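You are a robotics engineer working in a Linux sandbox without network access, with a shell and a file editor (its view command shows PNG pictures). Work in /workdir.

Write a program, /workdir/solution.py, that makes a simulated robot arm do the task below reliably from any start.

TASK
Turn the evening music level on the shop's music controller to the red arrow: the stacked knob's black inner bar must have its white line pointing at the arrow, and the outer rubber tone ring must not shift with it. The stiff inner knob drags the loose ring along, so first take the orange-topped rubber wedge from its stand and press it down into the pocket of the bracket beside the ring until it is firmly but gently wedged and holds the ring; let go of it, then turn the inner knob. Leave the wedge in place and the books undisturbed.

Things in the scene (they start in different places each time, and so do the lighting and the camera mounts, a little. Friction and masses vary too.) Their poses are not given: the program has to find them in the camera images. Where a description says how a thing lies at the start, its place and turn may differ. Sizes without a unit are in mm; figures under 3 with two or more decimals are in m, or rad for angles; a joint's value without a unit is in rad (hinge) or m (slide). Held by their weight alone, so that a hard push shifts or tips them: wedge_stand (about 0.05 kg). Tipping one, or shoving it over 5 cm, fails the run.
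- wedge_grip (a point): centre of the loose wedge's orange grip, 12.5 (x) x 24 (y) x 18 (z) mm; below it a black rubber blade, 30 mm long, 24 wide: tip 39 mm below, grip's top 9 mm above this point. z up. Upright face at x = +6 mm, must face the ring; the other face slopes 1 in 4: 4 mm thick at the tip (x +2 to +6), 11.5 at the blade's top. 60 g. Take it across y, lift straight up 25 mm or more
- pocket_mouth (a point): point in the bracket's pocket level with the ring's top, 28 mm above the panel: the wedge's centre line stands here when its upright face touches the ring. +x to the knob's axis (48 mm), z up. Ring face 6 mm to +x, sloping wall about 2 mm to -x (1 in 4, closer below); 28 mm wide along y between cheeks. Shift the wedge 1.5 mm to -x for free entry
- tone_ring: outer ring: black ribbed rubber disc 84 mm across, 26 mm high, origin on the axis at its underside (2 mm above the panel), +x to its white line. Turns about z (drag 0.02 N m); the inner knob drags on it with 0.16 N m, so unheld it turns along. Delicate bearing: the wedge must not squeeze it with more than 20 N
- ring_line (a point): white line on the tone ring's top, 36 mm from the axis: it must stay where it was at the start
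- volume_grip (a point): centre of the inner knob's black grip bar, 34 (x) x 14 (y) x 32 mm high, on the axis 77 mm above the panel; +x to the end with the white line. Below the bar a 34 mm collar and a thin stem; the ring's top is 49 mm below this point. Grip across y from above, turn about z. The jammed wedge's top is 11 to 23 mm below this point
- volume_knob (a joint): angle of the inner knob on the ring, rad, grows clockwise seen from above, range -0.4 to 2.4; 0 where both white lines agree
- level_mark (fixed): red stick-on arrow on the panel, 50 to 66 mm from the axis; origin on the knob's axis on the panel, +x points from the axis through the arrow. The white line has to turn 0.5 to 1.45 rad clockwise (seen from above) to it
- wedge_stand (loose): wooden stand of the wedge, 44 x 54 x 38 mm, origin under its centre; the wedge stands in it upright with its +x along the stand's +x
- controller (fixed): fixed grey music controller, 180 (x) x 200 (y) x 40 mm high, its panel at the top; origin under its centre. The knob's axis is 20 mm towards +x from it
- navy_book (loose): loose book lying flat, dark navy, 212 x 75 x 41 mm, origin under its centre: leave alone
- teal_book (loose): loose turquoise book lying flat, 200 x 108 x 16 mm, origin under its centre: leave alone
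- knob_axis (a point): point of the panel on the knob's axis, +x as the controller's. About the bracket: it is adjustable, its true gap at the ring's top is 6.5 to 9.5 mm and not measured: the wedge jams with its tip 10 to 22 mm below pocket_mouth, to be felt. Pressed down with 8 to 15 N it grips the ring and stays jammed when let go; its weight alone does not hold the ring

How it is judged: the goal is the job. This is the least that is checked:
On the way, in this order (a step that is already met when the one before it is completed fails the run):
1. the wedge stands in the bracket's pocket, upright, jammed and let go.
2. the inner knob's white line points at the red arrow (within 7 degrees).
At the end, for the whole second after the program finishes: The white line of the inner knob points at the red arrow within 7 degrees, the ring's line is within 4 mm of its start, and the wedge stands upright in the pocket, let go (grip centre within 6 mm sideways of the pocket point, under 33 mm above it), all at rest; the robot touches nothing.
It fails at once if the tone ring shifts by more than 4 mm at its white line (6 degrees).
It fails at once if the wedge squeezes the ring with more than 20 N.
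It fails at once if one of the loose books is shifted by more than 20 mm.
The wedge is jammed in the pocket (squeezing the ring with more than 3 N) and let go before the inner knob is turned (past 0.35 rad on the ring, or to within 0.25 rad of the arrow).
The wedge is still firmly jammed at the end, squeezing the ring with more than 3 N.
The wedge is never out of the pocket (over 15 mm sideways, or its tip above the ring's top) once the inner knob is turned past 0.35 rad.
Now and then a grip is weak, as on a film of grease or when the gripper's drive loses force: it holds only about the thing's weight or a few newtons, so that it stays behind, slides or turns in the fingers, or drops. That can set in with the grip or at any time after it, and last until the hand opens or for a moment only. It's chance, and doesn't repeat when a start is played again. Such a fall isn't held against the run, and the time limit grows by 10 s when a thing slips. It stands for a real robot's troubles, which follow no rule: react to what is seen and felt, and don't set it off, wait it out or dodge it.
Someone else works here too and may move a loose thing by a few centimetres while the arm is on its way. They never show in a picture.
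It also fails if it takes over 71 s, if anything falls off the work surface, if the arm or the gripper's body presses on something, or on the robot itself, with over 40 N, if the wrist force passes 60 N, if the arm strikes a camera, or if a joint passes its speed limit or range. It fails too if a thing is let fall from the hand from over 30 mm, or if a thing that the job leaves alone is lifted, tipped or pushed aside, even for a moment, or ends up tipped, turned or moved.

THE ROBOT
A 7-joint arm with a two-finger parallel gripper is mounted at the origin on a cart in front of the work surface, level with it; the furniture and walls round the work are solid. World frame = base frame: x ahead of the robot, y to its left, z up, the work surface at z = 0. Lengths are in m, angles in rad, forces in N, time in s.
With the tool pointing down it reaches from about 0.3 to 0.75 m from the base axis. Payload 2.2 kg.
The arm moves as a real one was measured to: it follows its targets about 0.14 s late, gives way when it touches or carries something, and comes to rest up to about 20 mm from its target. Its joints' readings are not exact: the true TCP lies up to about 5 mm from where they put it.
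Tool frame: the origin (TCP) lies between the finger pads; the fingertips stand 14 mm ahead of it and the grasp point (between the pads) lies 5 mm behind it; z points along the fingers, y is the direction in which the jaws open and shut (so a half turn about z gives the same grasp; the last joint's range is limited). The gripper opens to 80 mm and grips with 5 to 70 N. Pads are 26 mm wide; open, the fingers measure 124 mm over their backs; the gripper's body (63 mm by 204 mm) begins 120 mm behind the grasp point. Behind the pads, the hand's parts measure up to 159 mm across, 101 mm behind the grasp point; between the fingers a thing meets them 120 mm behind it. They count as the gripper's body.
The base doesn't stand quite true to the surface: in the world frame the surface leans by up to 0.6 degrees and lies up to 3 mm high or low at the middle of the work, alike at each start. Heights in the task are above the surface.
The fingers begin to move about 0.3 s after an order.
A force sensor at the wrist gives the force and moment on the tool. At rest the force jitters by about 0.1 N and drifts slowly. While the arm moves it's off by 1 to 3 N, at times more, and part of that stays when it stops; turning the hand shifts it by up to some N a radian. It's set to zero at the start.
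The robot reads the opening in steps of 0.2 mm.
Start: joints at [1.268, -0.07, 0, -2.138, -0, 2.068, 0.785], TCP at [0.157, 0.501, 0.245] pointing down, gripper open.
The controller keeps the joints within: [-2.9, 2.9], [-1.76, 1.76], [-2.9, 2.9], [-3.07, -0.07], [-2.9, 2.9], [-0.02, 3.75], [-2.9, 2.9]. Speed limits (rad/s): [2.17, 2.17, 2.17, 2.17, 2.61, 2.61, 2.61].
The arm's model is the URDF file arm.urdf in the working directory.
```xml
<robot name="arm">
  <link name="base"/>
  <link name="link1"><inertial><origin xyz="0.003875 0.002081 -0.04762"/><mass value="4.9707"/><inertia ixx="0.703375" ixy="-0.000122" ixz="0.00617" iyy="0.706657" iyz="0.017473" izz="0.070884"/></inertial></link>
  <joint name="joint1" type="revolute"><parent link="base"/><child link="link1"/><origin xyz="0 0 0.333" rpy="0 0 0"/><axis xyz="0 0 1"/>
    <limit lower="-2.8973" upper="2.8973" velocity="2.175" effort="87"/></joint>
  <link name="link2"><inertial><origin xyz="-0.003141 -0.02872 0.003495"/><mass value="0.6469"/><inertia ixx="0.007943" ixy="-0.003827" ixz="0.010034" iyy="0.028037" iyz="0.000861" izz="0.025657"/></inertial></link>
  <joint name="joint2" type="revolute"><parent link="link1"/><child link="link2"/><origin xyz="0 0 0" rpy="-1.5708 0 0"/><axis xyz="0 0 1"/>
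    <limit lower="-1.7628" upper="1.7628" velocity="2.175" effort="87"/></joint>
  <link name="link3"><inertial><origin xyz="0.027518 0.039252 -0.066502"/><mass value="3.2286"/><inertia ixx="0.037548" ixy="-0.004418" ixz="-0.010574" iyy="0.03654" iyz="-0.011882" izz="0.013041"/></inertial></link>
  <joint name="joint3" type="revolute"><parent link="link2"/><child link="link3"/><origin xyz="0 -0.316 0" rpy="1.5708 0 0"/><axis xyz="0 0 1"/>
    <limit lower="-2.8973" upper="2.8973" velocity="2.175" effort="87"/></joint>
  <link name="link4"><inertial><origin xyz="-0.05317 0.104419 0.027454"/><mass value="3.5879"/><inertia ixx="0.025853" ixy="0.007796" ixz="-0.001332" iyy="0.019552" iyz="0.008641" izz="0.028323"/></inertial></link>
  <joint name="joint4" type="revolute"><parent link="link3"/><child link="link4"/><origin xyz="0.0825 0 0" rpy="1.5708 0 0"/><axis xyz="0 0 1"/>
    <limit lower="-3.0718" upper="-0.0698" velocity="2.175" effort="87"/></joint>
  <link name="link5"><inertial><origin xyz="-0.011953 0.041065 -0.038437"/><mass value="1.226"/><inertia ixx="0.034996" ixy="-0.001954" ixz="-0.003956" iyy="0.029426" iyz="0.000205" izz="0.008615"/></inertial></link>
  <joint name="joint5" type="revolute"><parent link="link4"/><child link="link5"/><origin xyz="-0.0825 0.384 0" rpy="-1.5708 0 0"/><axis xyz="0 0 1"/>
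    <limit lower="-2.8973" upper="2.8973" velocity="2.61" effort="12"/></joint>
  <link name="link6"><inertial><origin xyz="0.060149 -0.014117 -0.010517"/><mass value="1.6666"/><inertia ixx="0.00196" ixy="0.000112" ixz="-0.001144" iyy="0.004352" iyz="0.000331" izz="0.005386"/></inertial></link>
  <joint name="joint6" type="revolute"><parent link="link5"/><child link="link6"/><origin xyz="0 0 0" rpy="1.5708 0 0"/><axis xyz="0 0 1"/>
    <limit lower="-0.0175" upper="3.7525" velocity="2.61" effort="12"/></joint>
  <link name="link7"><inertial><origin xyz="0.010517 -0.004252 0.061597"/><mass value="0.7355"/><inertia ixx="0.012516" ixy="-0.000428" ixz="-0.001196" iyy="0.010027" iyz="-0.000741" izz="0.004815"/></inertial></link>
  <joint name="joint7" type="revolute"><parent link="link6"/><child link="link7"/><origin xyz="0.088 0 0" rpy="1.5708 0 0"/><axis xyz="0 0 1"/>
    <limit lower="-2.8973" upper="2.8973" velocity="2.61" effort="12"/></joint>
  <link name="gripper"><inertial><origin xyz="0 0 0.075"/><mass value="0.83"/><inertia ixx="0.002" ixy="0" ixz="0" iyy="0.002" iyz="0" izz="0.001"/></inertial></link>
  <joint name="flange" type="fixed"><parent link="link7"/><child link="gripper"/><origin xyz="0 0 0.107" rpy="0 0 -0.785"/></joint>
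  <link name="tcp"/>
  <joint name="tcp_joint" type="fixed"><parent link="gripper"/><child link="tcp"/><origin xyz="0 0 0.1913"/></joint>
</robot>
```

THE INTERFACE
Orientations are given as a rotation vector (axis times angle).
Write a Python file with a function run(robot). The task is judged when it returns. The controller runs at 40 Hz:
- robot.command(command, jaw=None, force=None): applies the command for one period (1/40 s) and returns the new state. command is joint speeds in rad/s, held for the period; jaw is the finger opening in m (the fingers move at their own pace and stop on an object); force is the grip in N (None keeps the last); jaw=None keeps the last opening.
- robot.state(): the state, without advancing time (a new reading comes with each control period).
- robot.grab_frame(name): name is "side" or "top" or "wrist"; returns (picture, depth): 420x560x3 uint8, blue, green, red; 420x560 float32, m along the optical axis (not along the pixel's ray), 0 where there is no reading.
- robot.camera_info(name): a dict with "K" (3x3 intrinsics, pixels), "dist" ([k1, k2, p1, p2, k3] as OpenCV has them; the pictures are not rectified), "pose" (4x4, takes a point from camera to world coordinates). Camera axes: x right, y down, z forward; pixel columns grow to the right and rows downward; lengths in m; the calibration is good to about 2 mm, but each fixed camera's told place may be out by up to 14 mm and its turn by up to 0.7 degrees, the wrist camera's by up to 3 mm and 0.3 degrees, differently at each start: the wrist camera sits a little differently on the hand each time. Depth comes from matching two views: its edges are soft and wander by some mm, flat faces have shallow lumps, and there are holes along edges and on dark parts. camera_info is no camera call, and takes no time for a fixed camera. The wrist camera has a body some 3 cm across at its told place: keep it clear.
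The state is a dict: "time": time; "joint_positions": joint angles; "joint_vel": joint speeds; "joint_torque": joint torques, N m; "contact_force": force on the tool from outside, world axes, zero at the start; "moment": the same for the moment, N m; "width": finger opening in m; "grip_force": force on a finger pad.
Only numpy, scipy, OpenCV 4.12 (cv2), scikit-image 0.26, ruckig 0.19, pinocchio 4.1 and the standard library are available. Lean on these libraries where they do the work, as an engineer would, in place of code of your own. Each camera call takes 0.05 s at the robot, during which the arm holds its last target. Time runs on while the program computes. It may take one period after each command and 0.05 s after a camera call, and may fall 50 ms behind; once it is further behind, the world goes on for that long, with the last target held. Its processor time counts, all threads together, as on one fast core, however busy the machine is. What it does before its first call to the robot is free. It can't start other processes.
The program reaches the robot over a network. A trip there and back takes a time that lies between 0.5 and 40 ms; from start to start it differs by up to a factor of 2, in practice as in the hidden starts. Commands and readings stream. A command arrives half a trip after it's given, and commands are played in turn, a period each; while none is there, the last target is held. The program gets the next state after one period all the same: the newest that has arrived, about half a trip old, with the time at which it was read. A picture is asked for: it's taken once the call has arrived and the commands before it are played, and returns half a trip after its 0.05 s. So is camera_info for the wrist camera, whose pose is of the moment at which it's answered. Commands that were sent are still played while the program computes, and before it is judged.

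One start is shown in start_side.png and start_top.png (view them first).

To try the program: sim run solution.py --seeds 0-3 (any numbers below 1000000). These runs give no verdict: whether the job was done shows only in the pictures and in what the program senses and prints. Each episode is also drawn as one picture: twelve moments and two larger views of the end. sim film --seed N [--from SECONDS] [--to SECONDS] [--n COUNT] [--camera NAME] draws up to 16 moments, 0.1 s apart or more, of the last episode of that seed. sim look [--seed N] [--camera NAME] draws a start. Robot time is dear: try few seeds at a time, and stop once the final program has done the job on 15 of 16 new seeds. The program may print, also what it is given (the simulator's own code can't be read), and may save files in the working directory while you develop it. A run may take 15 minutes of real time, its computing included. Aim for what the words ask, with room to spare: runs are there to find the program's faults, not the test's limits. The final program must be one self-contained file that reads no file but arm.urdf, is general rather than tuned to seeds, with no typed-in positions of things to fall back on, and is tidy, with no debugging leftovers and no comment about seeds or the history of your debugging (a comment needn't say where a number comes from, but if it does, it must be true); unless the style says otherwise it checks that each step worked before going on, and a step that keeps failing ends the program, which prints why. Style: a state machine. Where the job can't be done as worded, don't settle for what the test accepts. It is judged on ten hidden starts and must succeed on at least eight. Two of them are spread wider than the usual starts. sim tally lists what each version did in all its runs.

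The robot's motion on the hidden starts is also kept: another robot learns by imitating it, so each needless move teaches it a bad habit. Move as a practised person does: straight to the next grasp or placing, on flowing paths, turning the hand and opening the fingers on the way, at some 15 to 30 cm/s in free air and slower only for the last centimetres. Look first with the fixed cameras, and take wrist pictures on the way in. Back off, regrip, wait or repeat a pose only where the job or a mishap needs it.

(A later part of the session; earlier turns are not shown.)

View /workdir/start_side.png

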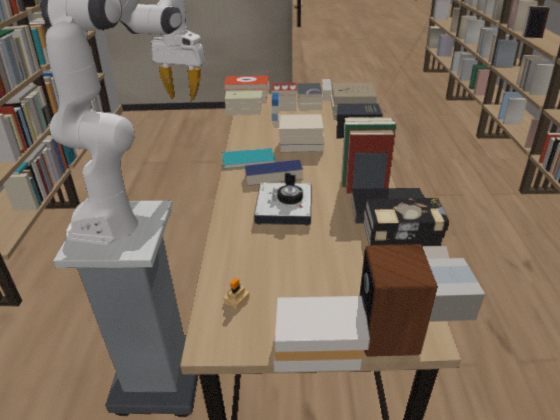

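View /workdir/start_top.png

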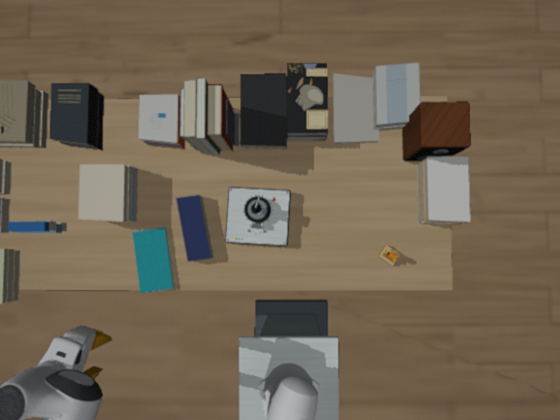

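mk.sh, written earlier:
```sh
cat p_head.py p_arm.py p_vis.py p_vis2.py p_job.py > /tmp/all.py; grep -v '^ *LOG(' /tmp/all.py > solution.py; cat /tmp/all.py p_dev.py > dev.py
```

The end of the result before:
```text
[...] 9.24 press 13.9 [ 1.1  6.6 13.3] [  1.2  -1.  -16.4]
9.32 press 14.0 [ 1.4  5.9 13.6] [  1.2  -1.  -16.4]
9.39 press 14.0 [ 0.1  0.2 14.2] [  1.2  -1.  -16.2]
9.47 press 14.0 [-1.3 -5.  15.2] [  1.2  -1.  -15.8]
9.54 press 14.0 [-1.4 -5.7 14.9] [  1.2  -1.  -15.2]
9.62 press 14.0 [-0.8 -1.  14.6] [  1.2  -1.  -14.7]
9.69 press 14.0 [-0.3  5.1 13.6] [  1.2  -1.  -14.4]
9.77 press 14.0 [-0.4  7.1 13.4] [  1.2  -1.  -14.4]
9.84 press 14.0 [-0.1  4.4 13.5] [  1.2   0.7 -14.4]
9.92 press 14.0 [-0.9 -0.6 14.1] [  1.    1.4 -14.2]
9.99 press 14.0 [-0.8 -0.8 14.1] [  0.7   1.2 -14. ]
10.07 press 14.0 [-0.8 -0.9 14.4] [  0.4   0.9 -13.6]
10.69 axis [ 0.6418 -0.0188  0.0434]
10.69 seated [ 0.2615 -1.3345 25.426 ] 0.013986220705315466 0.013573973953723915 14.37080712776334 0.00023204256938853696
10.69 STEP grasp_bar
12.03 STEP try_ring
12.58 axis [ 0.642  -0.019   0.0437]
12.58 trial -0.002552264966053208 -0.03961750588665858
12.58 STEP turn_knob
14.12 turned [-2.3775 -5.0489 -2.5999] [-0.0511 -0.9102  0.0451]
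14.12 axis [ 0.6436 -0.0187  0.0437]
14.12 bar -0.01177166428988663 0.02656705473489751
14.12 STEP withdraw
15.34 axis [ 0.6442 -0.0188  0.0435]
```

```bash
cd /workdir; cat > t6.py <<'E'
exec(open('t2.py').read().rsplit('if __name__',1)[0])
def screws(v,a,yaw):
    st=np.arange(-7,7.1,.25)*MM;out=[];ims=[]
    for sg in(1,-1):
        c=a-.067*heading(yaw)+sg*.025*heading(yaw+np.pi/2)+.004*UP
        g=c+st[:,None,None]*heading(yaw)+st[None,:,None]*heading(yaw+np.pi/2)
        im=np.log(v.sample(v.grey,g)+10);sc=cv2.filter2D(im,-1,annulus(19,24))-cv2.filter2D(im,-1,annulus(0,15))
        out.append(g[np.unravel_index(sc.argmax(),sc.shape)]-a)
    return out
I=[]
for i in (0,1,4,5,6,8):
    R_,fr,view=load(i);ax=[l for l in R_['log'] if l[1]=='axis'][0];T=np.array([f[2]['time'] for f in fr]);k=np.argmin(abs(T-ax[0]));v=view(k);a=find_axis(v,ax[2]);y=find_pocket_yaw(v,a)
    # panel edges
    res=[]
    for n,d in((0,.07),(1,.1),(-1,.1)):
        u=heading(y+n*np.pi/2);w=heading(y+n*np.pi/2+np.pi/2);t=np.arange(-.05,.05,.002);r=d+np.arange(-.012,.004,.00025)
        s=v.sample(v.grey,a+t[:,None,None]*w+r[None,:,None]*u);f=np.maximum(-np.diff(np.log(s+10),axis=1),0)**3;e=f@r[1:]/f.sum(1);ok=np.isfinite(e)
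        if ok.sum()>10: p=least_squares(lambda p:(p[0]*t[ok]+p[1]*MM-e[ok])/MM,[0,d*1e3],loss='cauchy',f_scale=.2).x;res+=[y-p[0],p[1]]
    st=np.arange(-.04,.04,.0002);g=a-.055*heading(y)-st[:,None,None]*heading(y)-st[None,:,None]*heading(y+np.pi/2)+.004*UP
    I.append(np.vstack([v.sample(v.grey,g),np.nan_to_num(v.sample(v.height,g+.024*UP)-a[2])*8000]))
    print(i,'%.4f'%y,np.round(res,4).tolist())
cv2.imwrite('pics/a.png',np.nan_to_num(np.hstack(I[2:])))
R_,fr,view=load(8);a=np.array([.642,-.019,.0437])
for k in range(3,len(fr)):
    v=view(k);a=find_axis(v,a);print(k,a*1e3,dg(find_ring_yaw(v,a)),dg(find_arrow(v,a)),dg(find_bar_yaw(v,a)))
E
python3 -W ignore t6.py
```

View /workdir/pics/a.png

```text
0 -0.2348 [-0.2324, 66.428, -0.2314, 96.8346, -0.2304, 95.666]
1 -0.2297 [-0.2353, 66.349, -0.2315, 96.8524, -0.2297, 95.6624]
4 0.2395 [0.241, 66.2715, 0.2415, 96.6413, 0.2409, 95.6165]
5 -0.1839 [-0.2049, 66.485, -0.2049, 96.4579, -0.2054, 96.1654]
6 0.0629 [0.0591, 66.6598, 0.0497, 96.6394, 0.05, 96.0473]
8 -0.2163 [-0.2292, 66.2791, -0.2281, 96.7879, -0.2284, 95.7388]
3 [642.33 -18.08  43.71] 342.0 -87.3 341.3
4 [642.05 -18.88  44.26] 341.9 -87.4 341.5
5 [641.55 -18.83  44.44] 343.1 -87.4 342.7
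6 [642.04 -19.01  43.67] 342.9 -87.6 339.0
7 [643.6  -18.73  43.69] 343.2 -87.5 273.3
8 [644.01 -18.78  42.89] 343.8 -87.4 273.2
[ WARN:0@0.876] global loadsave.cpp:1063 imwrite_ Unsupported depth image for selected encoder is fallbacked to CV_8U.
```

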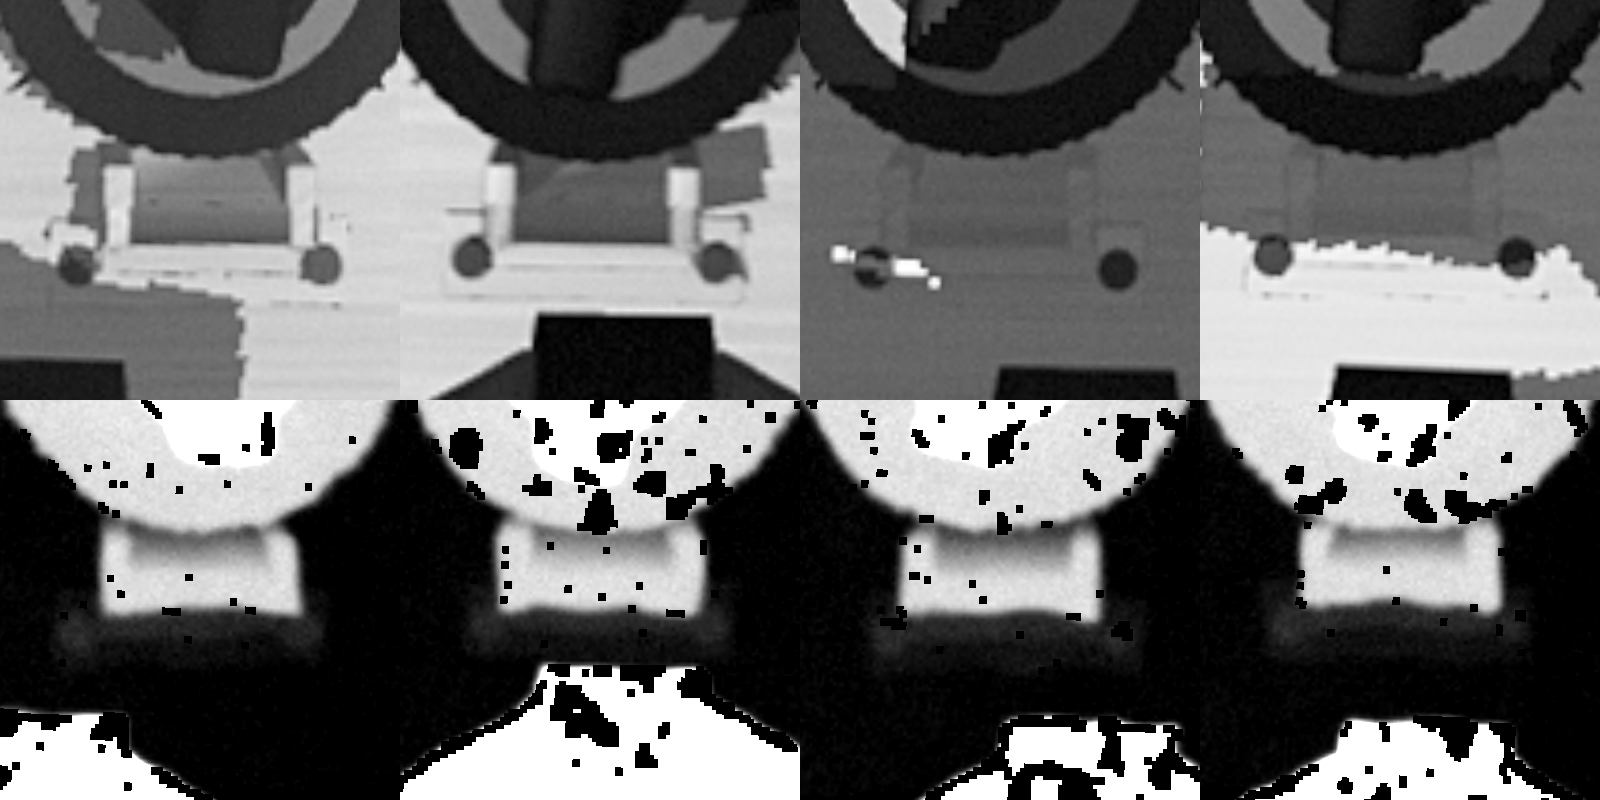

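```bash
cd /workdir; python3 - <<'E'
s=open('p_vis.py').read()
s=s.replace("    return yaw if 28 * MM < right - left < 42 * MM else None\n",'''    return square_to_panel(view, axis, yaw) if 28 * MM < right - left < 42 * MM else None


def square_to_panel(view, axis, yaw):
    """Sharpens the bracket's direction with the panel's edges, to which it stands square."""
    along = np.arange(-50, 51, 2) * MM
    slopes = []
    for turn, reach in ((0.0, 66 * MM), (np.pi / 2, 96 * MM), (-np.pi / 2, 96 * MM)):
        out = reach + np.arange(-6, 6, 0.25) * MM
        grid = axis + along[:, None, None] * heading(yaw + turn + np.pi / 2) + out[None, :, None] * heading(yaw + turn)
        fall = np.maximum(-np.diff(np.log(view.sample(view.grey, grid) + 10), axis=1), 0) ** 3 + 1e-12
        edge = fall @ out[1:] / fall.sum(1)
        half = len(along) // 2
        slopes.extend((edge[half:] - edge[:-half]) / (along[half:] - along[:-half]))
    slopes = np.array(slopes)
    slopes = slopes[np.abs(slopes) < 0.07]
    return yaw - np.median(slopes) if len(slopes) > 20 else yaw
''')
open('p_vis.py','w').write(s)
E
sed -i 's/^PRESS_FORCE = .*/PRESS_FORCE = 13.0/' p_job.py
cat > summ.py <<'E'
import pickle,sys,numpy as np
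from probe import fk
np.set_printoptions(precision=1, suppress=True, linewidth=200)
for i in range(int(sys.argv[1]),int(sys.argv[2])+1):
    R=pickle.load(open(f'd/r{i}.pkl','rb'));L=R['log'];g=lambda n:[l for l in L if l[1]==n]
    try:
        ax=g('axis');f=g('found')[0][2];P=np.array([l[3][2] for l in g('press')]);D=[l[2] for l in g('press')]
        y0,y1=f[2],f[1];Rm=lambda a:np.array([[np.cos(a),-np.sin(a)],[np.sin(a),np.cos(a)]]);c=np.linalg.solve(Rm(y1)-Rm(y0),(ax[-2][2]-ax[-3][2])[:2])
        print(i,'axis',ax[0][2]*1e3,'yaw %.2f bar %.2f arrow %.2f'%(f[0],(f[2]+3.14)%6.28-3.14,f[1]),'held',g('heldfit')[-1][2]*[1,1,1e3],'%.2f'%abs(g('heldfit')[-1][3]).max(),'touch %.1f'%(g('touch')[0][2]*1e3),g('touch')[0][3],'Fmax %.1f sink %.2f'%(P.max(),D[-1]-D[0]),'seat',g('seated')[0][2],'d %.1f'%((g('seated')[0][4]-g('seated')[0][3])*1e3),'trial %.3f %.3f'%g('trial')[0][2:4],'cam',c*1e3,'turnF',g('turned')[0][2])
    except Exception as e: print(i,'incomplete',e)
E
sh mk.sh; sim run dev.py --seeds 1-6 | grep -v drawn; python3 summ.py 8 14
```

```text
seed 1: ran (16.5 s, 0.06 s of it while the program computed)
  peaks (forces smoothed over 0.04 s; joint_speed as a share of its limit): {'wrist_N': 15.41, 'joint_speed': 0.48}
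  printed:
    Done: the line is -0.2 degrees off the arrow, the ring has shifted -0.2.
    rec 9
seed 2: ran (28.17 s, 0.1 s of it while the program computed)
  peaks (forces smoothed over 0.04 s; joint_speed as a share of its limit): {'wrist_N': 14.71, 'joint_speed': 0.58}
  printed:
    Trying again: the bar didn't follow the fingers.
    Trying again: the white line missed the arrow.
    Trying again: the white line missed the arrow.
    Done: the line is -3.1 degrees off the arrow, the ring has shifted -0.9.
    rec 12
seed 3: ran (23.17 s, 0.16 s of it while the program computed)
  peaks (forces smoothed over 0.04 s; joint_speed as a share of its limit): {'wrist_N': 14.93, 'joint_speed': 0.48}
  printed:
    Trying again: the wedge slid in the fingers.
    Done: the line is -0.2 degrees off the arrow, the ring has shifted 0.0.
    rec 11
seed 4: ran (16.91 s, 0.05 s of it while the program computed)
  peaks (forces smoothed over 0.04 s; joint_speed as a share of its limit): {'wrist_N': 14.21, 'joint_speed': 0.48}
  printed:
    Done: the line is -0.3 degrees off the arrow, the ring has shifted 0.8.
    rec 10
seed 5: ran (18.93 s)
  peaks (forces smoothed over 0.04 s; joint_speed as a share of its limit): {'wrist_N': 14.5, 'joint_speed': 0.48}
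  printed:
    Done: the line is 0.1 degrees off the arrow, the ring has shifted 0.1.
    rec 13
seed 6: ran (17.91 s, 0.1 s of it while the program computed)
  peaks (forces smoothed over 0.04 s; joint_speed as a share of its limit): {'wrist_N': 14.31, 'joint_speed': 0.48}
  printed:
    Done: the line is 0.4 degrees off the arrow, the ring has shifted 0.2.
    rec 14
6 run
8 axis [642.1 -18.   43.8] yaw -0.22 bar -0.32 arrow -1.52 held [ -0.8  -3.  -31.2] 0.06 touch 12.5 [-0.7 -0.2  3.3] Fmax 15.2 sink 1.51 seat [ 0.3 -1.3 25.4] d -0.4 trial -0.003 -0.040 cam [-1.2  0.6] turnF [-2.4 -5.  -2.6]
9 axis [603.6  -5.8  42.9] yaw 0.23 bar 0.08 arrow -0.85 held [ -0.4  -3.  -35.4] 0.12 touch 18.7 [-0.4  0.3  3.3] Fmax 14.7 sink 1.00 seat [ 0.4  0.4 19.6] d -0.3 trial 0.001 -0.038 cam [-1.2  0.3] turnF [ 0.1  5.6 -2.8]
10 axis [626.9 -55.5  41.1] yaw -0.20 bar -0.37 arrow -1.30 held [ -0.8  -3.5 -41.6] 0.06 touch 15.2 [-0.7  0.1  3.3] Fmax 13.4 sink 1.26 seat [ 0.3 -0.8 23. ] d -0.5 trial -0.001 -0.040 cam [-1.4  0.3] turnF [ 6.3  1.7 -3.3]
11 axis [659.7 -94.5  43.2] yaw 0.05 bar -0.08 arrow -1.04 held [ -0.2  -2.  -40.4] 0.01 touch 22.5 [-0.5 -0.3  3.1] Fmax 13.8 sink 0.97 seat [ 0.3 -0.4 16.7] d -1.3 trial -0.001 -0.028 cam [-1.3  0.3] turnF [ 1.7  0.7 -2.1]
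12 axis [570.4  -0.5  42.6] yaw -0.20 bar -0.34 arrow -1.44 held [ -0.3  -2.2 -39.5] 0.14 touch 15.3 [-0.7  0.1  3.9] Fmax 14.3 sink 1.15 seat [ 0.3  0.7 22.9] d -0.3 trial -0.001 -0.051 cam [0. 0.] turnF [ 2.1  3.3 -3.4]
13 axis [647.1  17.9  41.7] yaw -0.10 bar -0.32 arrow -1.30 held [ -0.3  -2.6 -36.9] 0.04 touch 22.1 [-1.6 -0.1  5. ] Fmax 13.8 sink 0.59 seat [ 0.3 -0.1 16.7] d -0.3 trial 0.001 -0.047 cam [-1.1  0.1] turnF [ 2.3 -1.9 -2.7]
14 axis [550.5 -60.5  43.6] yaw -0.05 bar -0.18 arrow -1.01 held [ -0.3  -2.7 -35.3] 0.09 touch 10.8 [-0.4 -0.1  3.4] Fmax 13.3 sink 0.87 seat [-0.   0.1 27.5] d -0.3 trial -0.001 -0.043 cam [-1.3  0.2] turnF [ 1.2 -1.9 -3.1]
```

```bash
cd /workdir; python3 show.py 11 | sed -n '8,$p' | cut -c1-170; cp pics/a.png pics/b.png; python3 show.py 12 | sed -n '/seated/,$p'
```

View /workdir/pics/a.png

```text
7.47 found [np.float64(0.0496688057553209), np.float64(-1.039890714231), np.float64(6.200325468817522), np.float64(0.06799772345219124)]
7.47 heldfit [-0.1968 -2.0139 -0.0396] [ 0.0187 -0.0178  0.0043 -0.0013]
7.47 STEP aim_wedge
8.40 axis [ 0.6599 -0.0938  0.0438]
8.40 heldfit [-0.2014 -2.0422 -0.0404] [ 0.0055 -0.0052  0.0012 -0.0004]
8.40 aim [0.1719 0.7061 0.6177 0.     0.8216] -0.0032100166979156237
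8.76 STEP lower_wedge
10.36 touch 0.022541251618057992 [-0.5132 -0.2588  3.0779]
10.36 STEP press_wedge
10.43 press 22.8 [-0.5 -0.   2.8] [-0.2 -0.1 -1.6]
10.51 press 22.8 [-0.3 -0.2  1.9] [-0.4 -0.1 -3.3]
10.58 press 22.8 [ 0.2 -0.   2.6] [-0.5 -0.2 -4.9]
10.66 press 23.0 [ 0.2 -0.2  3.5] [-0.4 -0.2 -6.6]
10.73 press 23.6 [ 1.  -0.8  3.4] [-0.2 -0.3 -8.2]
10.81 press 25.2 [ 0.7 -1.3  3.5] [ 0.1 -0.7 -9.9]
10.86 STEP seek_wedge
11.96 STEP regrasp_in_pocket
14.21 STEP lower_wedge
14.46 touch 0.022412839620508468 [ 0.4145 -0.4062  3.0113]
14.46 STEP press_wedge
14.48 press 22.4 [ 0.2 -0.6  3.2] [ 0.1 -0.1 -0.6]
14.56 press 22.5 [-0.  -0.3  3.7] [ 0.1 -0.2 -2.2]
14.63 press 22.4 [ 0.1 -0.2  4. ] [ 0.1 -0.3 -3.8]
14.71 press 22.4 [-0.1 -0.2  3.8] [ 0.1 -0.4 -5.5]
14.78 press 22.5 [ 0.1 -0.3  4. ] [ 0.1 -0.4 -7.1]
14.86 press 22.6 [ 0.5 -0.3  5.2] [ 0.2 -0.6 -8.8]
14.93 press 22.7 [ 0.6 -0.1  6.9] [  0.4  -0.7 -10.5]
15.01 press 22.8 [ 0.5 -0.2  8.3] [  0.6  -0.7 -12.1]
15.08 press 22.9 [ 0.4 -0.1 10. ] [  0.8  -0.7 -13.5]
15.16 press 22.9 [ 0.5 -0.1 11.1] [  0.9  -0.7 -14.4]
15.23 press 23.0 [ 0.5 -0.2 11.7] [  1.1  -0.7 -15. ]
15.31 press 23.0 [ 0.6 -0.2 12.1] [  1.1  -0.7 -15.3]
15.38 press 23.1 [ 0.5 -2.8 12.5] [  1.1  -0.7 -15.6]
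15.46 press 23.4 [ 1.1 -5.6 13. ] [  1.1  -0.7 -15.7]
15.53 press 23.4 [ 1.4 -4.2 13. ] [  1.1  -0.7 -15.7]
15.61 press 23.4 [ 1.6  3.2 12.9] [  1.1  -0.7 -15.7]
15.68 press 23.4 [ 2.   6.7 12.2] [  1.1  -0.7 -15.8]
15.76 press 23.5 [ 2.   6.5 12.5] [  1.1  -0.7 -16.1]
15.83 press 23.5 [ 1.1  0.6 13.2] [  1.1  -0.7 -16.1]
15.91 press 23.6 [ 0.5 -4.4 13.5] [  1.1  -0.7 -16.1]
15.98 press 23.6 [ 0.4 -5.7 13.8] [  1.1  -0.7 -15.8]
16.06 press 23.6 [ 0.8 -1.9 13.6] [  1.1  -0.7 -15.6]
16.13 press 23.6 [ 1.4  4.8 13.6] [  1.1  -0.7 -15.4]
16.21 press 23.6 [ 1.6  6.9 13.2] [  1.1  -0.7 -15.2]
16.28 press 23.6 [ 1.3  5.4 13.4] [  1.5   1.  -15.1]
16.36 press 23.6 [ 0.4 -0.5 13.2] [  1.9   2.1 -15. ]
16.43 press 23.6 [ 0.  -0.9 13.3] [  2.    1.8 -15. ]
16.51 press 23.6 [ 0.5 -1.  13.1] [  2.1   1.5 -14.9]
17.18 axis [ 0.6597 -0.0937  0.0426]
17.18 seated [ 0.3051 -0.3686 16.7412] 0.023575420661126695 0.022258825182914742 12.97395975862618 0.00021009275122267125
17.18 STEP grasp_bar
18.58 STEP try_ring
19.13 axis [ 0.6599 -0.0939  0.0433]
19.13 trial -0.0007714136879579669 -0.027919422710428243
19.13 STEP turn_knob
20.48 turned [ 1.68    0.7194 -2.0801] [ 0.5024 -0.8352  0.1529]
20.48 axis [ 0.6607 -0.093   0.0433]
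20.48 bar -0.007151280578751695 0.03588786806578348
20.48 STEP withdraw
21.73 axis [ 0.6613 -0.0929  0.0431]
11.57 seated [ 0.273   0.6555 22.8865] 0.016403409322638035 0.01611348944902421 14.32125584115062 0.00020633400834883166
11.57 STEP grasp_bar
12.92 STEP try_ring
13.47 axis [0.5702 0.     0.0425]
13.47 trial -0.0009823905000025945 -0.051425279136300794
13.47 STEP turn_knob
14.92 turned [ 2.0527  3.2967 -3.383 ] [ 0.7172 -1.004   0.1477]
14.92 axis [0.5711 0.0009 0.0424]
14.92 bar 0.06665775756306669 -0.06170508337400982
15.43 STEP grasp_bar
16.71 STEP try_ring
17.26 axis [0.5712 0.0009 0.0425]
17.26 trial 0.00489192076606404 -0.020836758682147405
17.26 STEP turn_knob
17.90 turned [-2.0235  2.0304  0.4177] [ 0.3069  0.1481 -0.1696]
17.90 axis [0.5711 0.0009 0.0424]
17.90 bar 0.02643239532152908 -0.1006373954169355
17.90 STEP withdraw
19.15 axis [0.5712 0.0007 0.0423]
19.15 STEP grasp_bar
20.52 STEP try_ring
21.07 axis [0.571  0.0009 0.0424]
21.07 trial 0.0011067648059492896 -0.12635082621064164
21.07 STEP turn_knob
21.68 turned [0.0242 2.1231 0.1547] [ 0.379  -0.4191 -0.1836]
21.68 axis [0.571  0.0009 0.0425]
21.68 bar 0.028000820122180414 -0.09848389354693055
21.68 STEP withdraw
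22.93 axis [0.5712 0.0007 0.0423]
22.93 STEP grasp_bar
24.30 STEP try_ring
24.85 axis [0.5711 0.0009 0.0424]
24.85 trial 0.00027710606877207056 -0.12332105262393789
24.85 STEP turn_knob
25.49 turned [-0.6199  2.3052  0.6342] [ 0.4016 -0.3103 -0.1776]
25.49 axis [0.571  0.0009 0.0424]
25.49 bar 0.03192064614135326 -0.10149660371889091
25.49 STEP withdraw
26.73 axis [0.5713 0.0007 0.0423]
```

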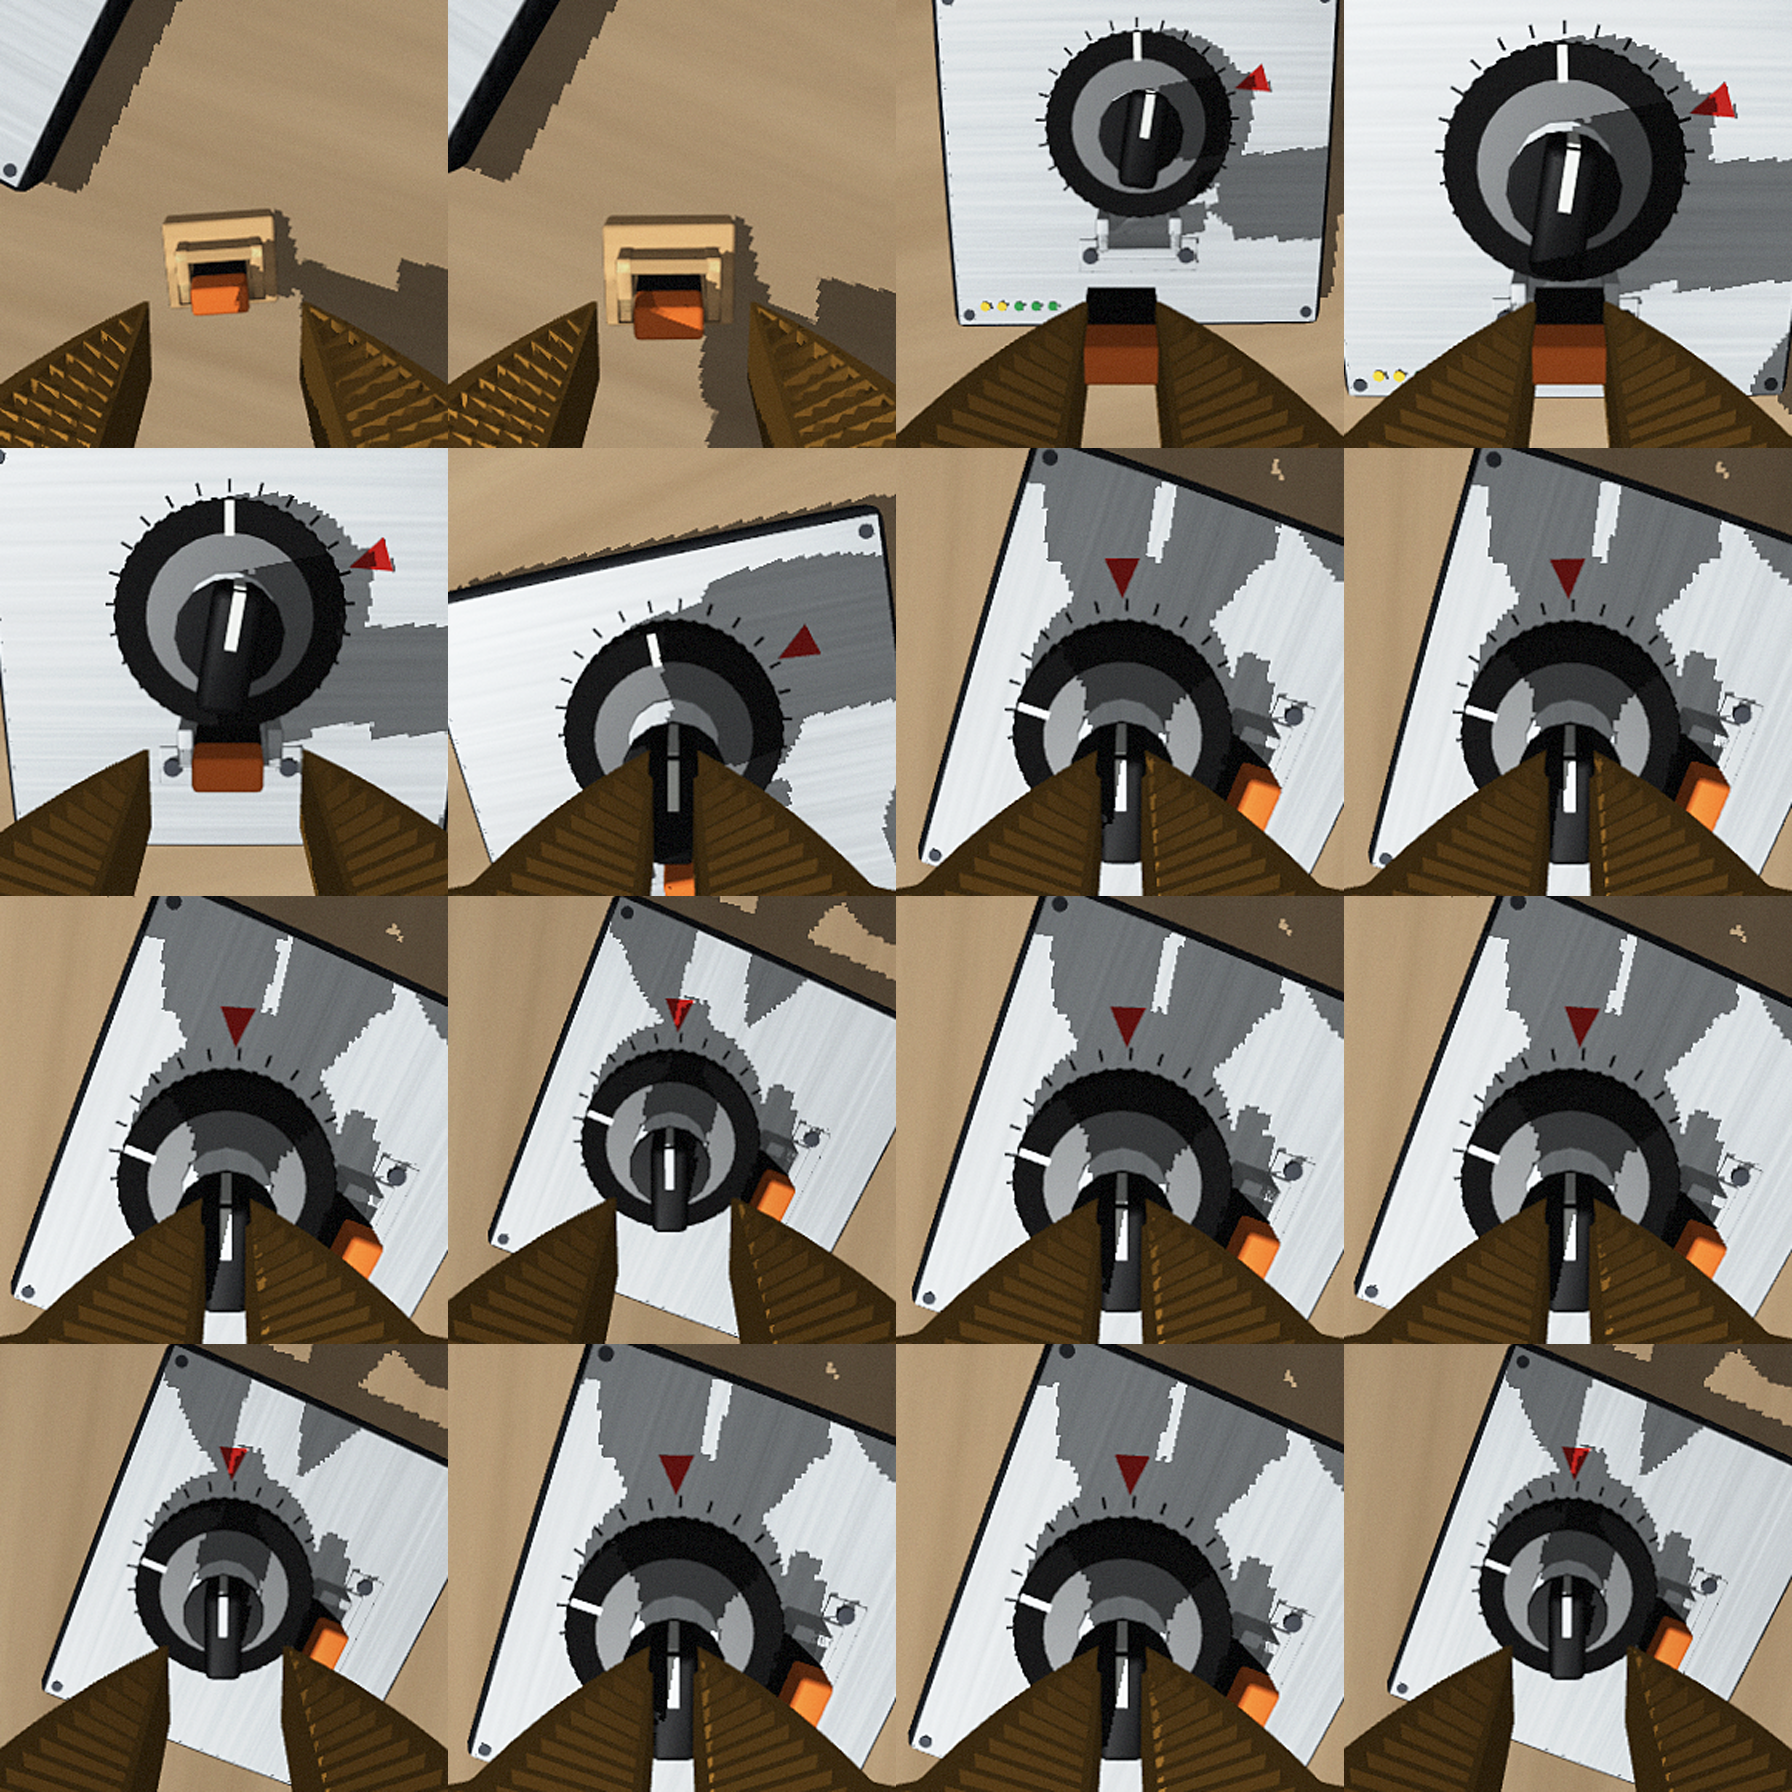

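```bash
cd /workdir; python3 - <<'E'
def rep(f,*pairs):
    s=open(f).read()
    for a,b in pairs:
        assert a in s,(f,a)
        s=s.replace(a,b)
    open(f,'w').write(s)
rep('p_vis.py',
("FINGER_FRONT = 11.6 * MM  # the fingers' face towards the wrist camera, 40 mm behind the TCP","FINGER_HALF_WIDTH, FINGER_TIP = 13 * MM, 14 * MM"),
("front - FINGER_FRONT","front - FINGER_HALF_WIDTH"),
("    weight = np.maximum(shade - (shade.max(1, keepdims=True) + shade.min(1, keepdims=True)) / 2, 0) + 1e-6\n",
 "    black = np.maximum(shade[:, :6].mean(1), shade[:, -6:].mean(1))[:, None]\n    weight = np.clip(shade - black - 12, 0, 25) + 1e-6  # capped, so that white counts the same in light and shadow\n"),
("class Camera:",'''@dataclass
class Fallen:
    """A wedge lying on a broad face: its grip's centre, and its turn from upright as yaw, then pitch."""
    centre: np.ndarray
    yaw: float
    pitch: float


class Camera:'''))
open('p_vis2.py','a').write('''def find_fallen_wedge(view, guess):
    """The blade shows which way the wedge points; a kink between blade and grip, that the sloping face is up."""
    blob = orange_patch(view, guess, 0.06)
    if blob is None:
        return None
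    z = np.nanpercentile(view.height[blob], 60)
    flat = view.on_level(view.rays, z)
    grip = np.median(flat[blob & (view.height > z - 3 * MM)], axis=0)
    dark = (view.picture.max(2) < 62) & (np.linalg.norm(flat - grip, axis=2) < 46 * MM) & (np.abs(view.height - z + 4 * MM) < 7 * MM)
    dark = cv2.morphologyEx(np.uint8(dark & ~blob), cv2.MORPH_CLOSE, np.ones((5, 5), np.uint8))
    blade = max(blobs(dark, 400), key=np.sum, default=None)
    if blade is None:
        return None
    points = view.points[(blade | blob) & (view.height > z - 11 * MM)]
    pointing = bearing(np.nanmean(view.points[blade], axis=0) - grip)
    degrees = cv2.minAreaRect(np.float32(points[:, :2]))[2]
    pointing += wrap(np.radians(degrees) - pointing, np.pi / 2)
    rotation = pin.rpy.rpyToMatrix(0, 0, pointing)
    along, across, rise = ((points - grip) @ rotation).T
    left, right = np.percentile(across, [2, 98])
    parts = [(np.abs(across - (left + right) / 2) < 8 * MM) & (along > low * MM) & (along < high * MM) for low, high in ((-5, 5), (13, 33))]
    LOG('fallen', grip, pointing, left, right, along.min(), along.max())
    if not 19 * MM < right - left < 29 * MM or min(part.sum() for part in parts) < 40:
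        return None
    grip_slope, blade_slope = (np.polyfit(along[part], rise[part], 1)[0] for part in parts)
    LOG('slopes', grip_slope, blade_slope)
    centre = grip + rotation @ [0, (left + right) / 2, -GRIP_HALF[0]]
    if grip_slope - blade_slope > 0.125:
        return Fallen(centre, pointing + np.pi, np.pi / 2 + np.arctan(blade_slope + 0.25))
    return Fallen(centre, pointing, -np.pi / 2 - np.arctan(blade_slope))


''')
rep('p_arm.py',
("    def tick(self):\n        self.clock += DT\n",'''    def brake(self):
        """Slows to a halt along the present path."""
        for pace in np.linspace(1, 0, 12):
            self.tick(pace)
        self.strokes, self.base = [], self.reference()

    def tick(self, pace=1.0):
        self.clock += pace * DT
'''),
("    def reference(self):",'''    def can_follow(self, poses):
        """Whether straight moves through the poses keep the joints in range and at ordinary speeds."""
        q, start = self.wanted[-1], self.goal
        for end in poses:
            for pose in np.linspace(start, end, 25)[1:]:
                last, q = q, self.solve(pose, q)
                if not self.in_range(q, 0.06) or np.abs(q - last).max() > 0.35:
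                    return False
            start = end
        return True

    def in_range(self, q, margin):
        return np.all((q > self.model.lowerPositionLimit + margin) & (q < self.model.upperPositionLimit - margin))

    def reference(self):'''),
("if np.any(q < self.model.lowerPositionLimit + 0.02) or np.any(q > self.model.upperPositionLimit - 0.02):","if not self.in_range(q, 0.02):"))
s=open('p_job.py').read()
a=s.index("    def seek_wedge");b=s.index("    def grasp_bar")
s=s[:a]+'''    def seek_wedge(self):
        """After a slip: opens the fingers, and finds out where the wedge is."""
        arm = self.arm
        if arm.time_left > 0:
            arm.brake()
        arm.stop()
        self.open_fingers(WEDGE_OPENING)
        self.rise_to(min(arm.goal[2] + 30 * MM, CARRY_HEIGHT))
        arm.run()
        view = self.look()
        grip = find_standing_grip(view, arm.goal[:3], 0.35)
        LOG('seek', grip)
        if grip is None:
            self.rise_to(CARRY_HEIGHT + 30 * MM)
            arm.shift(-60 * MM * heading(arm.goal[3]), overlap=0.3)
            arm.run()
            return self.again(self.seek_wedge, "the wedge wasn't in view")
        self.grip = grip
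        if self.in_pocket(grip):
            return self.regrasp_in_pocket
        offset = grip.centre - self.stand.centre
        if np.hypot(*offset[:2]) < 50 * MM and abs(offset[2]) < 6 * MM:
            return self.reach_wedge
        return self.pick_up_fallen

    def plan_righting(self, fallen):
        """Hand poses to pick the fallen wedge up and to stand it in its stand, each with half the quarter turn."""
        lean = fallen.pitch / 2
        corner = np.array([np.sign(lean) * FINGER_HALF_WIDTH, 0, -FINGER_TIP])
        lying = pin.rpy.rpyToMatrix(0, fallen.pitch, fallen.yaw)
        pick = fallen.centre + 3 * MM * lying[:, 2] - GRIP_HALF[0] * UP - pin.rpy.rpyToMatrix(0, lean, fallen.yaw) @ corner
        place = self.stand.centre + pin.rpy.rpyToMatrix(0, 0, self.stand.yaw) @ lying.T @ (pick - fallen.centre)
        plans = []
        for half_turns in range(-4, 4):
            way = -1 if half_turns % 2 else 1
            for stand_turn in ((-np.pi, np.pi) if half_turns % 2 else (0.0,)):
                plans.append((hand_pose(pick, fallen.yaw + half_turns * np.pi, way * lean),
                              hand_pose(place, self.stand.yaw + stand_turn, -way * lean)))
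        yaw = self.arm.goal[3]
        for pick, place in sorted(plans, key=lambda plan: abs(plan[0][3] - yaw) + abs(plan[1][3] - plan[0][3])):
            if self.arm.can_follow([raised(pick), pick, raised(pick), raised(place), place]):
                return pick, place
        raise StepFailed("the fallen wedge lies where the arm can't set it upright")

    def feel_down(self, lowest):
        """Sinks slowly until the hand meets something or the TCP is at the given height."""
        arm = self.arm
        arm.tare()
        while arm.force[2] < 3.0 and arm.goal[2] > lowest:
            arm.base[2] -= 0.02 * DT
            arm.tick()
        arm.stop()

    def pick_up_fallen(self):
        arm = self.arm
        self.rise_to(HAND_CLEARANCE)
        over = np.r_[self.grip.centre[:2], HAND_CLEARANCE] - 35 * MM * heading(arm.goal[3])
        arm.move(hand_pose(over, arm.goal[3]), overlap=0.2)
        arm.run()
        fallen = find_fallen_wedge(self.look(), self.grip.centre)
        LOG('fallen', fallen)
        if fallen is None:
            return self.again(self.seek_wedge, "the fallen wedge doesn't lie flat and free")
        pick, self.place = self.plan_righting(fallen)
        LOG('plan', pick, self.place)
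        arm.jaw = BAR_OPENING + 4 * MM
        arm.move(raised(pick))
        arm.run(0.2)
        arm.tare()
        arm.move(pick + [0, 0, 18 * MM, 0, 0], 0.9)
        if not arm.run(unless=lambda: np.linalg.norm(arm.force) > 12):
            arm.stop()
            arm.move(raised(arm.goal))
            arm.run()
            raise StepFailed("something is in the way of the fallen wedge")
        self.feel_down(pick[2] - 4 * MM)
        LOG('felt', arm.goal - pick, arm.force)
        arm.shift(1 * MM * UP, 0.2)
        if arm.goal[2] < pick[2] + 7 * MM and self.close_fingers() and not self.wedge_gone():
            self.place[:3] += (arm.goal[2] - pick[2]) * hand_rotation(self.place) @ hand_rotation(pick)[2]
            return self.stand_wedge_up
        self.back_off()
        return self.again(self.seek_wedge, "the fingers didn't grip the fallen wedge")

    def back_off(self):
        """Opens the tilted hand, draws it back, and turns it upright at a safe height."""
        arm = self.arm
        self.open_fingers(BAR_OPENING + 4 * MM)
        arm.shift(-25 * MM * hand_rotation(arm.goal)[:, 2])
        arm.move(raised(arm.goal), overlap=0.25)
        arm.move(hand_pose(arm.goal[:3], self.stand.yaw), overlap=0.4)
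        arm.run()

    def stand_wedge_up(self):
        arm = self.arm
        arm.move(raised(arm.goal))
        arm.move(raised(self.place), overlap=0.3)
        side = heading(self.stand.yaw + np.pi / 2)
        for nudge in (0.0, 2.5 * MM, -2.5 * MM, 5 * MM, -5 * MM):
            arm.move(self.place + np.r_[nudge * side + 24 * MM * UP, 0, 0], 0.7, overlap=0.2)
            if not arm.run(unless=self.wedge_gone):
                arm.brake()
                self.back_off()
                return self.again(self.seek_wedge, "the wedge slipped out of the fingers")
            self.feel_down(self.place[2])
            LOG('placed', arm.goal - self.place, arm.force)
            if arm.goal[2] < self.place[2] + 8 * MM:
                self.back_off()
                self.grip = self.stand
                return self.reach_wedge
            arm.shift(8 * MM * UP, 0.4)
        raise StepFailed("the wedge won't go back into its stand")

'''+s[b:]
open('p_job.py','w').write(s)
rep('p_vis.py',("def find_standing_grip(view, guess):","def find_standing_grip(view, guess, reach=0.1):"),("orange_patch(view, guess, 0.1)","orange_patch(view, guess, reach)"))
rep('p_job.py',
("class Job:",'''def raised(pose):
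    return np.r_[pose[:2], CARRY_HEIGHT, pose[3:]]


class Job:'''),
("self.grip = self.held = None","self.grip = self.stand = self.held = self.place = None"),
("WEDGE_HOLD = 3 * MM","WEDGE_HOLD = 4.5 * MM"),
("TRIAL_TURN = 0.055\nAIM_TOLERANCE = 0.04","TRIAL_TURN = 0.06\nWIND_UP = 0.025  # the bar trails the turning hand by this angle\nAIM_TOLERANCE = 0.07"),
("        return self.carry_wedge\n\n    def carry","        self.stand = grip\n        return self.carry_wedge\n\n    def carry"),
('''        view = self.look()
        if not self.refresh_axis(view):
            return self.again(self.carry_wedge''','''        view = self.look()
        if self.wedge_gone(view):
            return self.again(self.seek_wedge, "the wedge slipped out of the fingers")
        if not self.refresh_axis(view):
            return self.again(self.carry_wedge'''),
('''        if self.held is None:
            return self.again(self.seek_wedge, "the wedge slipped out of the fingers")''','''        if self.held is None or abs(self.held.pitch) > 0.3:
            return self.again(self.carry_wedge, "the wedge doesn't hang upright in the fingers")'''),
('''        view = self.look()
        self.refresh_axis(view)
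        self.held = self.in''','''        view = self.look()
        if self.wedge_gone(view):
            return self.again(self.seek_wedge, "the wedge slipped out of the fingers")
        self.refresh_axis(view)
        self.held = self.in'''),
('''    def wedge_gone(self):
        return self.arm.width < 15 * MM''','''    def wedge_gone(self, view=None):
        """Whether the fingers have closed on nothing, or the view shows no orange between them."""
        return self.arm.width < 15 * MM or (view is not None and orange_patch(view, self.arm.tcp()[:3, 3], 30 * MM) is None)'''),
("arm.move(self.entry_pose(4 * MM), 0.35, None)","arm.move(self.entry_pose(4 * MM), 0.35)"),
('''rim")
        return self.press_wedge''','''rim")
        if self.mouth_height - self.axis[2] - RING_TOP + BLADE_EDGE[2] > 12 * MM:
            return self.again(self.seek_wedge, "the wedge has slid too low in the fingers to be pressed")
        return self.press_wedge'''),
('''        arm.stop(soft=True)
        return self.turn_knob if''','''        arm.stop(soft=True)
        self.bar_yaw = arm.goal[3] + np.pi * round((self.bar_yaw - arm.goal[3]) / np.pi)
        return self.turn_knob if'''),
("        self.arm.move(self.arm.goal + [0, 0, 0, angle, 0], least)","        self.arm.move(self.arm.goal + [0, 0, 0, angle, 0], least)\n        self.bar_yaw += angle"),
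("ring_yaw, bar_yaw = find_ring_yaw(view, self.axis), find_bar_yaw(view, self.axis)\n        dragged","ring_yaw = find_ring_yaw(view, self.axis)\n        dragged"),
("LOG('trial', dragged, wrap(bar_yaw - self.bar_yaw))","LOG('trial', dragged, 0)"),
("        self.bar_yaw = self.bar_yaw + angle if bar_yaw is None else bar_yaw\n","        self.ring_holds = True\n"),
("        self.turn_by(wrap(self.arrow_yaw - self.bar_yaw), 0.5)","        angle = wrap(self.arrow_yaw - self.bar_yaw)\n        self.turn_by(angle + np.sign(angle) * WIND_UP, 0.5)"),
("if abs(miss) > 1.5 * AIM_TOLERANCE:","if abs(miss) > AIM_TOLERANCE:"),
)
E
sh mk.sh; cat > t7.py <<'E'
exec(open('t2.py').read().rsplit('if __name__',1)[0])
LOG=lambda *a:0
for i in range(8,15):
    R_,fr,view=load(i);a=[l for l in R_['log'] if l[1]=='axis'][0][2];o=[]
    for k in range(3,len(fr)):
        v=view(k);b=find_axis(v,a)
        if b is None: o.append(np.nan);continue
        y=find_bar_yaw(v,b);o.append(np.nan if y is None else wrap(y))
    print(i,np.degrees(o))
E
python3 -W ignore t7.py
cat > drop.py <<'E'

# development only: opens the fingers once, some time after the first lift
_cmd = Rec.command
DROP = dict(t=None, done=False)
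def _c(s, c, jaw=None, force=None):
    lifts = [l[0] for l in REC['log'] if l[1:3] == ('STEP', 'carry_wedge')]
    if lifts and DROP['t'] is None: DROP['t'] = lifts[0] + DELAY
    t = s.r.state()['time']
    if DROP['t'] and DROP['t'] < t < DROP['t'] + 0.2: jaw = 0.034
    return _cmd(s, c, jaw, force)
Rec.command = _c
E
(cat dev.py; echo DELAY=0.55; cat drop.py) > exp.py; sim run exp.py --seeds 5-6 | grep -v drawn; for i in 15 16; do python3 show.py $i | grep -v press; cp pics/a.png pics/a$i.png; done
```

```text
8 [-18.61 -18.5  -17.49 -20.49 -87.17 -86.9 ]
9 [  4.72   4.43   4.19   2.75 -48.74 -48.37]
10 [-21.5  -21.61 -20.88 -23.49 -74.55 -74.09]
11 [ -6.89  -4.48  -4.63  -4.79  -6.06 -59.84 -59.52]
12 [-19.52 -18.22 -17.26 -22.83 -86.28 -88.5  -80.08 -78.32 -82.99 -80.82 -78.81 -85.62 -81.05 -79.22]
13 [-21.47 -19.15 -22.13 -21.26 -74.65 -74.14]
14 [-10.5  -10.21 -10.23 -12.35 -57.61 -58.31]
seed 5: ran (13.17 s, 0.05 s of it while the program computed)
  peaks (forces smoothed over 0.04 s; joint_speed as a share of its limit): {'wrist_N': 2.8, 'joint_speed': 0.38}
  printed:
    Trying again: the wedge slipped out of the fingers.
    Trying again: the wedge wasn't in view.
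    Trying again: the wedge wasn't in view.
    Trying again: the wedge wasn't in view.
    Stopped: the wedge wasn't in view, 4 times.
    rec 15
seed 6: ran (15.82 s, 0.05 s of it while the program computed)
  peaks (forces smoothed over 0.04 s; joint_speed as a share of its limit): {'wrist_N': 2.76, 'joint_speed': 0.38}
  printed:
    Trying again: the wedge slipped out of the fingers.
    Trying again: the wedge wasn't in view.
    Trying again: the fallen wedge doesn't lie flat and free.
    Trying again: the fallen wedge doesn't lie flat and free.
    Trying again: the fallen wedge doesn't lie flat and free.
    Stopped: the fallen wedge doesn't lie flat and free, 4 times.
    rec 16
2 run
0.00 STEP survey
0.00 STEP reach_wedge
3.86 grip Grip(centre=array([ 0.5205, -0.3268,  0.0593]), yaw=np.float64(-0.2509671780361433), misfit=np.float64(0.00024056478586307144))
3.86 STEP grasp_wedge
4.34 grip Grip(centre=array([ 0.5204, -0.3267,  0.0586]), yaw=np.float64(-0.251312195128194), misfit=np.float64(0.0002263606010204984))
5.51 STEP carry_wedge
6.81 STEP seek_wedge
8.08 seek None
9.18 STEP seek_wedge
9.18 seek None
9.97 STEP seek_wedge
9.97 seek None
10.76 STEP seek_wedge
10.76 seek None
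0.00 STEP survey
0.00 STEP reach_wedge
3.87 grip Grip(centre=array([ 0.5521, -0.3006,  0.0609]), yaw=np.float64(-0.3031620585969792), misfit=np.float64(0.000193457559337281))
3.87 STEP grasp_wedge
4.38 grip Grip(centre=array([ 0.5522, -0.3007,  0.0614]), yaw=np.float64(-0.2906941700377992), misfit=np.float64(0.00017097832124082177))
5.55 STEP carry_wedge
6.85 STEP seek_wedge
8.12 seek None
9.22 STEP seek_wedge
9.22 seek Grip(centre=array([ 0.4177, -0.1135,  0.0138]), yaw=np.float64(0.03144745705506358), misfit=np.float64(0.0021378316348189927))
9.22 STEP pick_up_fallen
10.08 fallen None
10.08 STEP seek_wedge
10.75 seek Grip(centre=array([ 0.4133, -0.1142,  0.0155]), yaw=np.float64(0.3482298676583264), misfit=np.float64(0.0018927726734186687))
10.75 STEP pick_up_fallen
11.42 fallen None
11.42 STEP seek_wedge
12.11 seek Grip(centre=array([ 0.4132, -0.1144,  0.0153]), yaw=np.float64(0.33391392287678023), misfit=np.float64(0.0018711365646275075))
12.11 STEP pick_up_fallen
12.78 fallen None
12.78 STEP seek_wedge
13.47 seek Grip(centre=array([ 0.4131, -0.1138,  0.0152]), yaw=np.float64(0.31343799700278474), misfit=np.float64(0.0019023622132086904))
13.47 STEP pick_up_fallen
14.13 fallen None
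```

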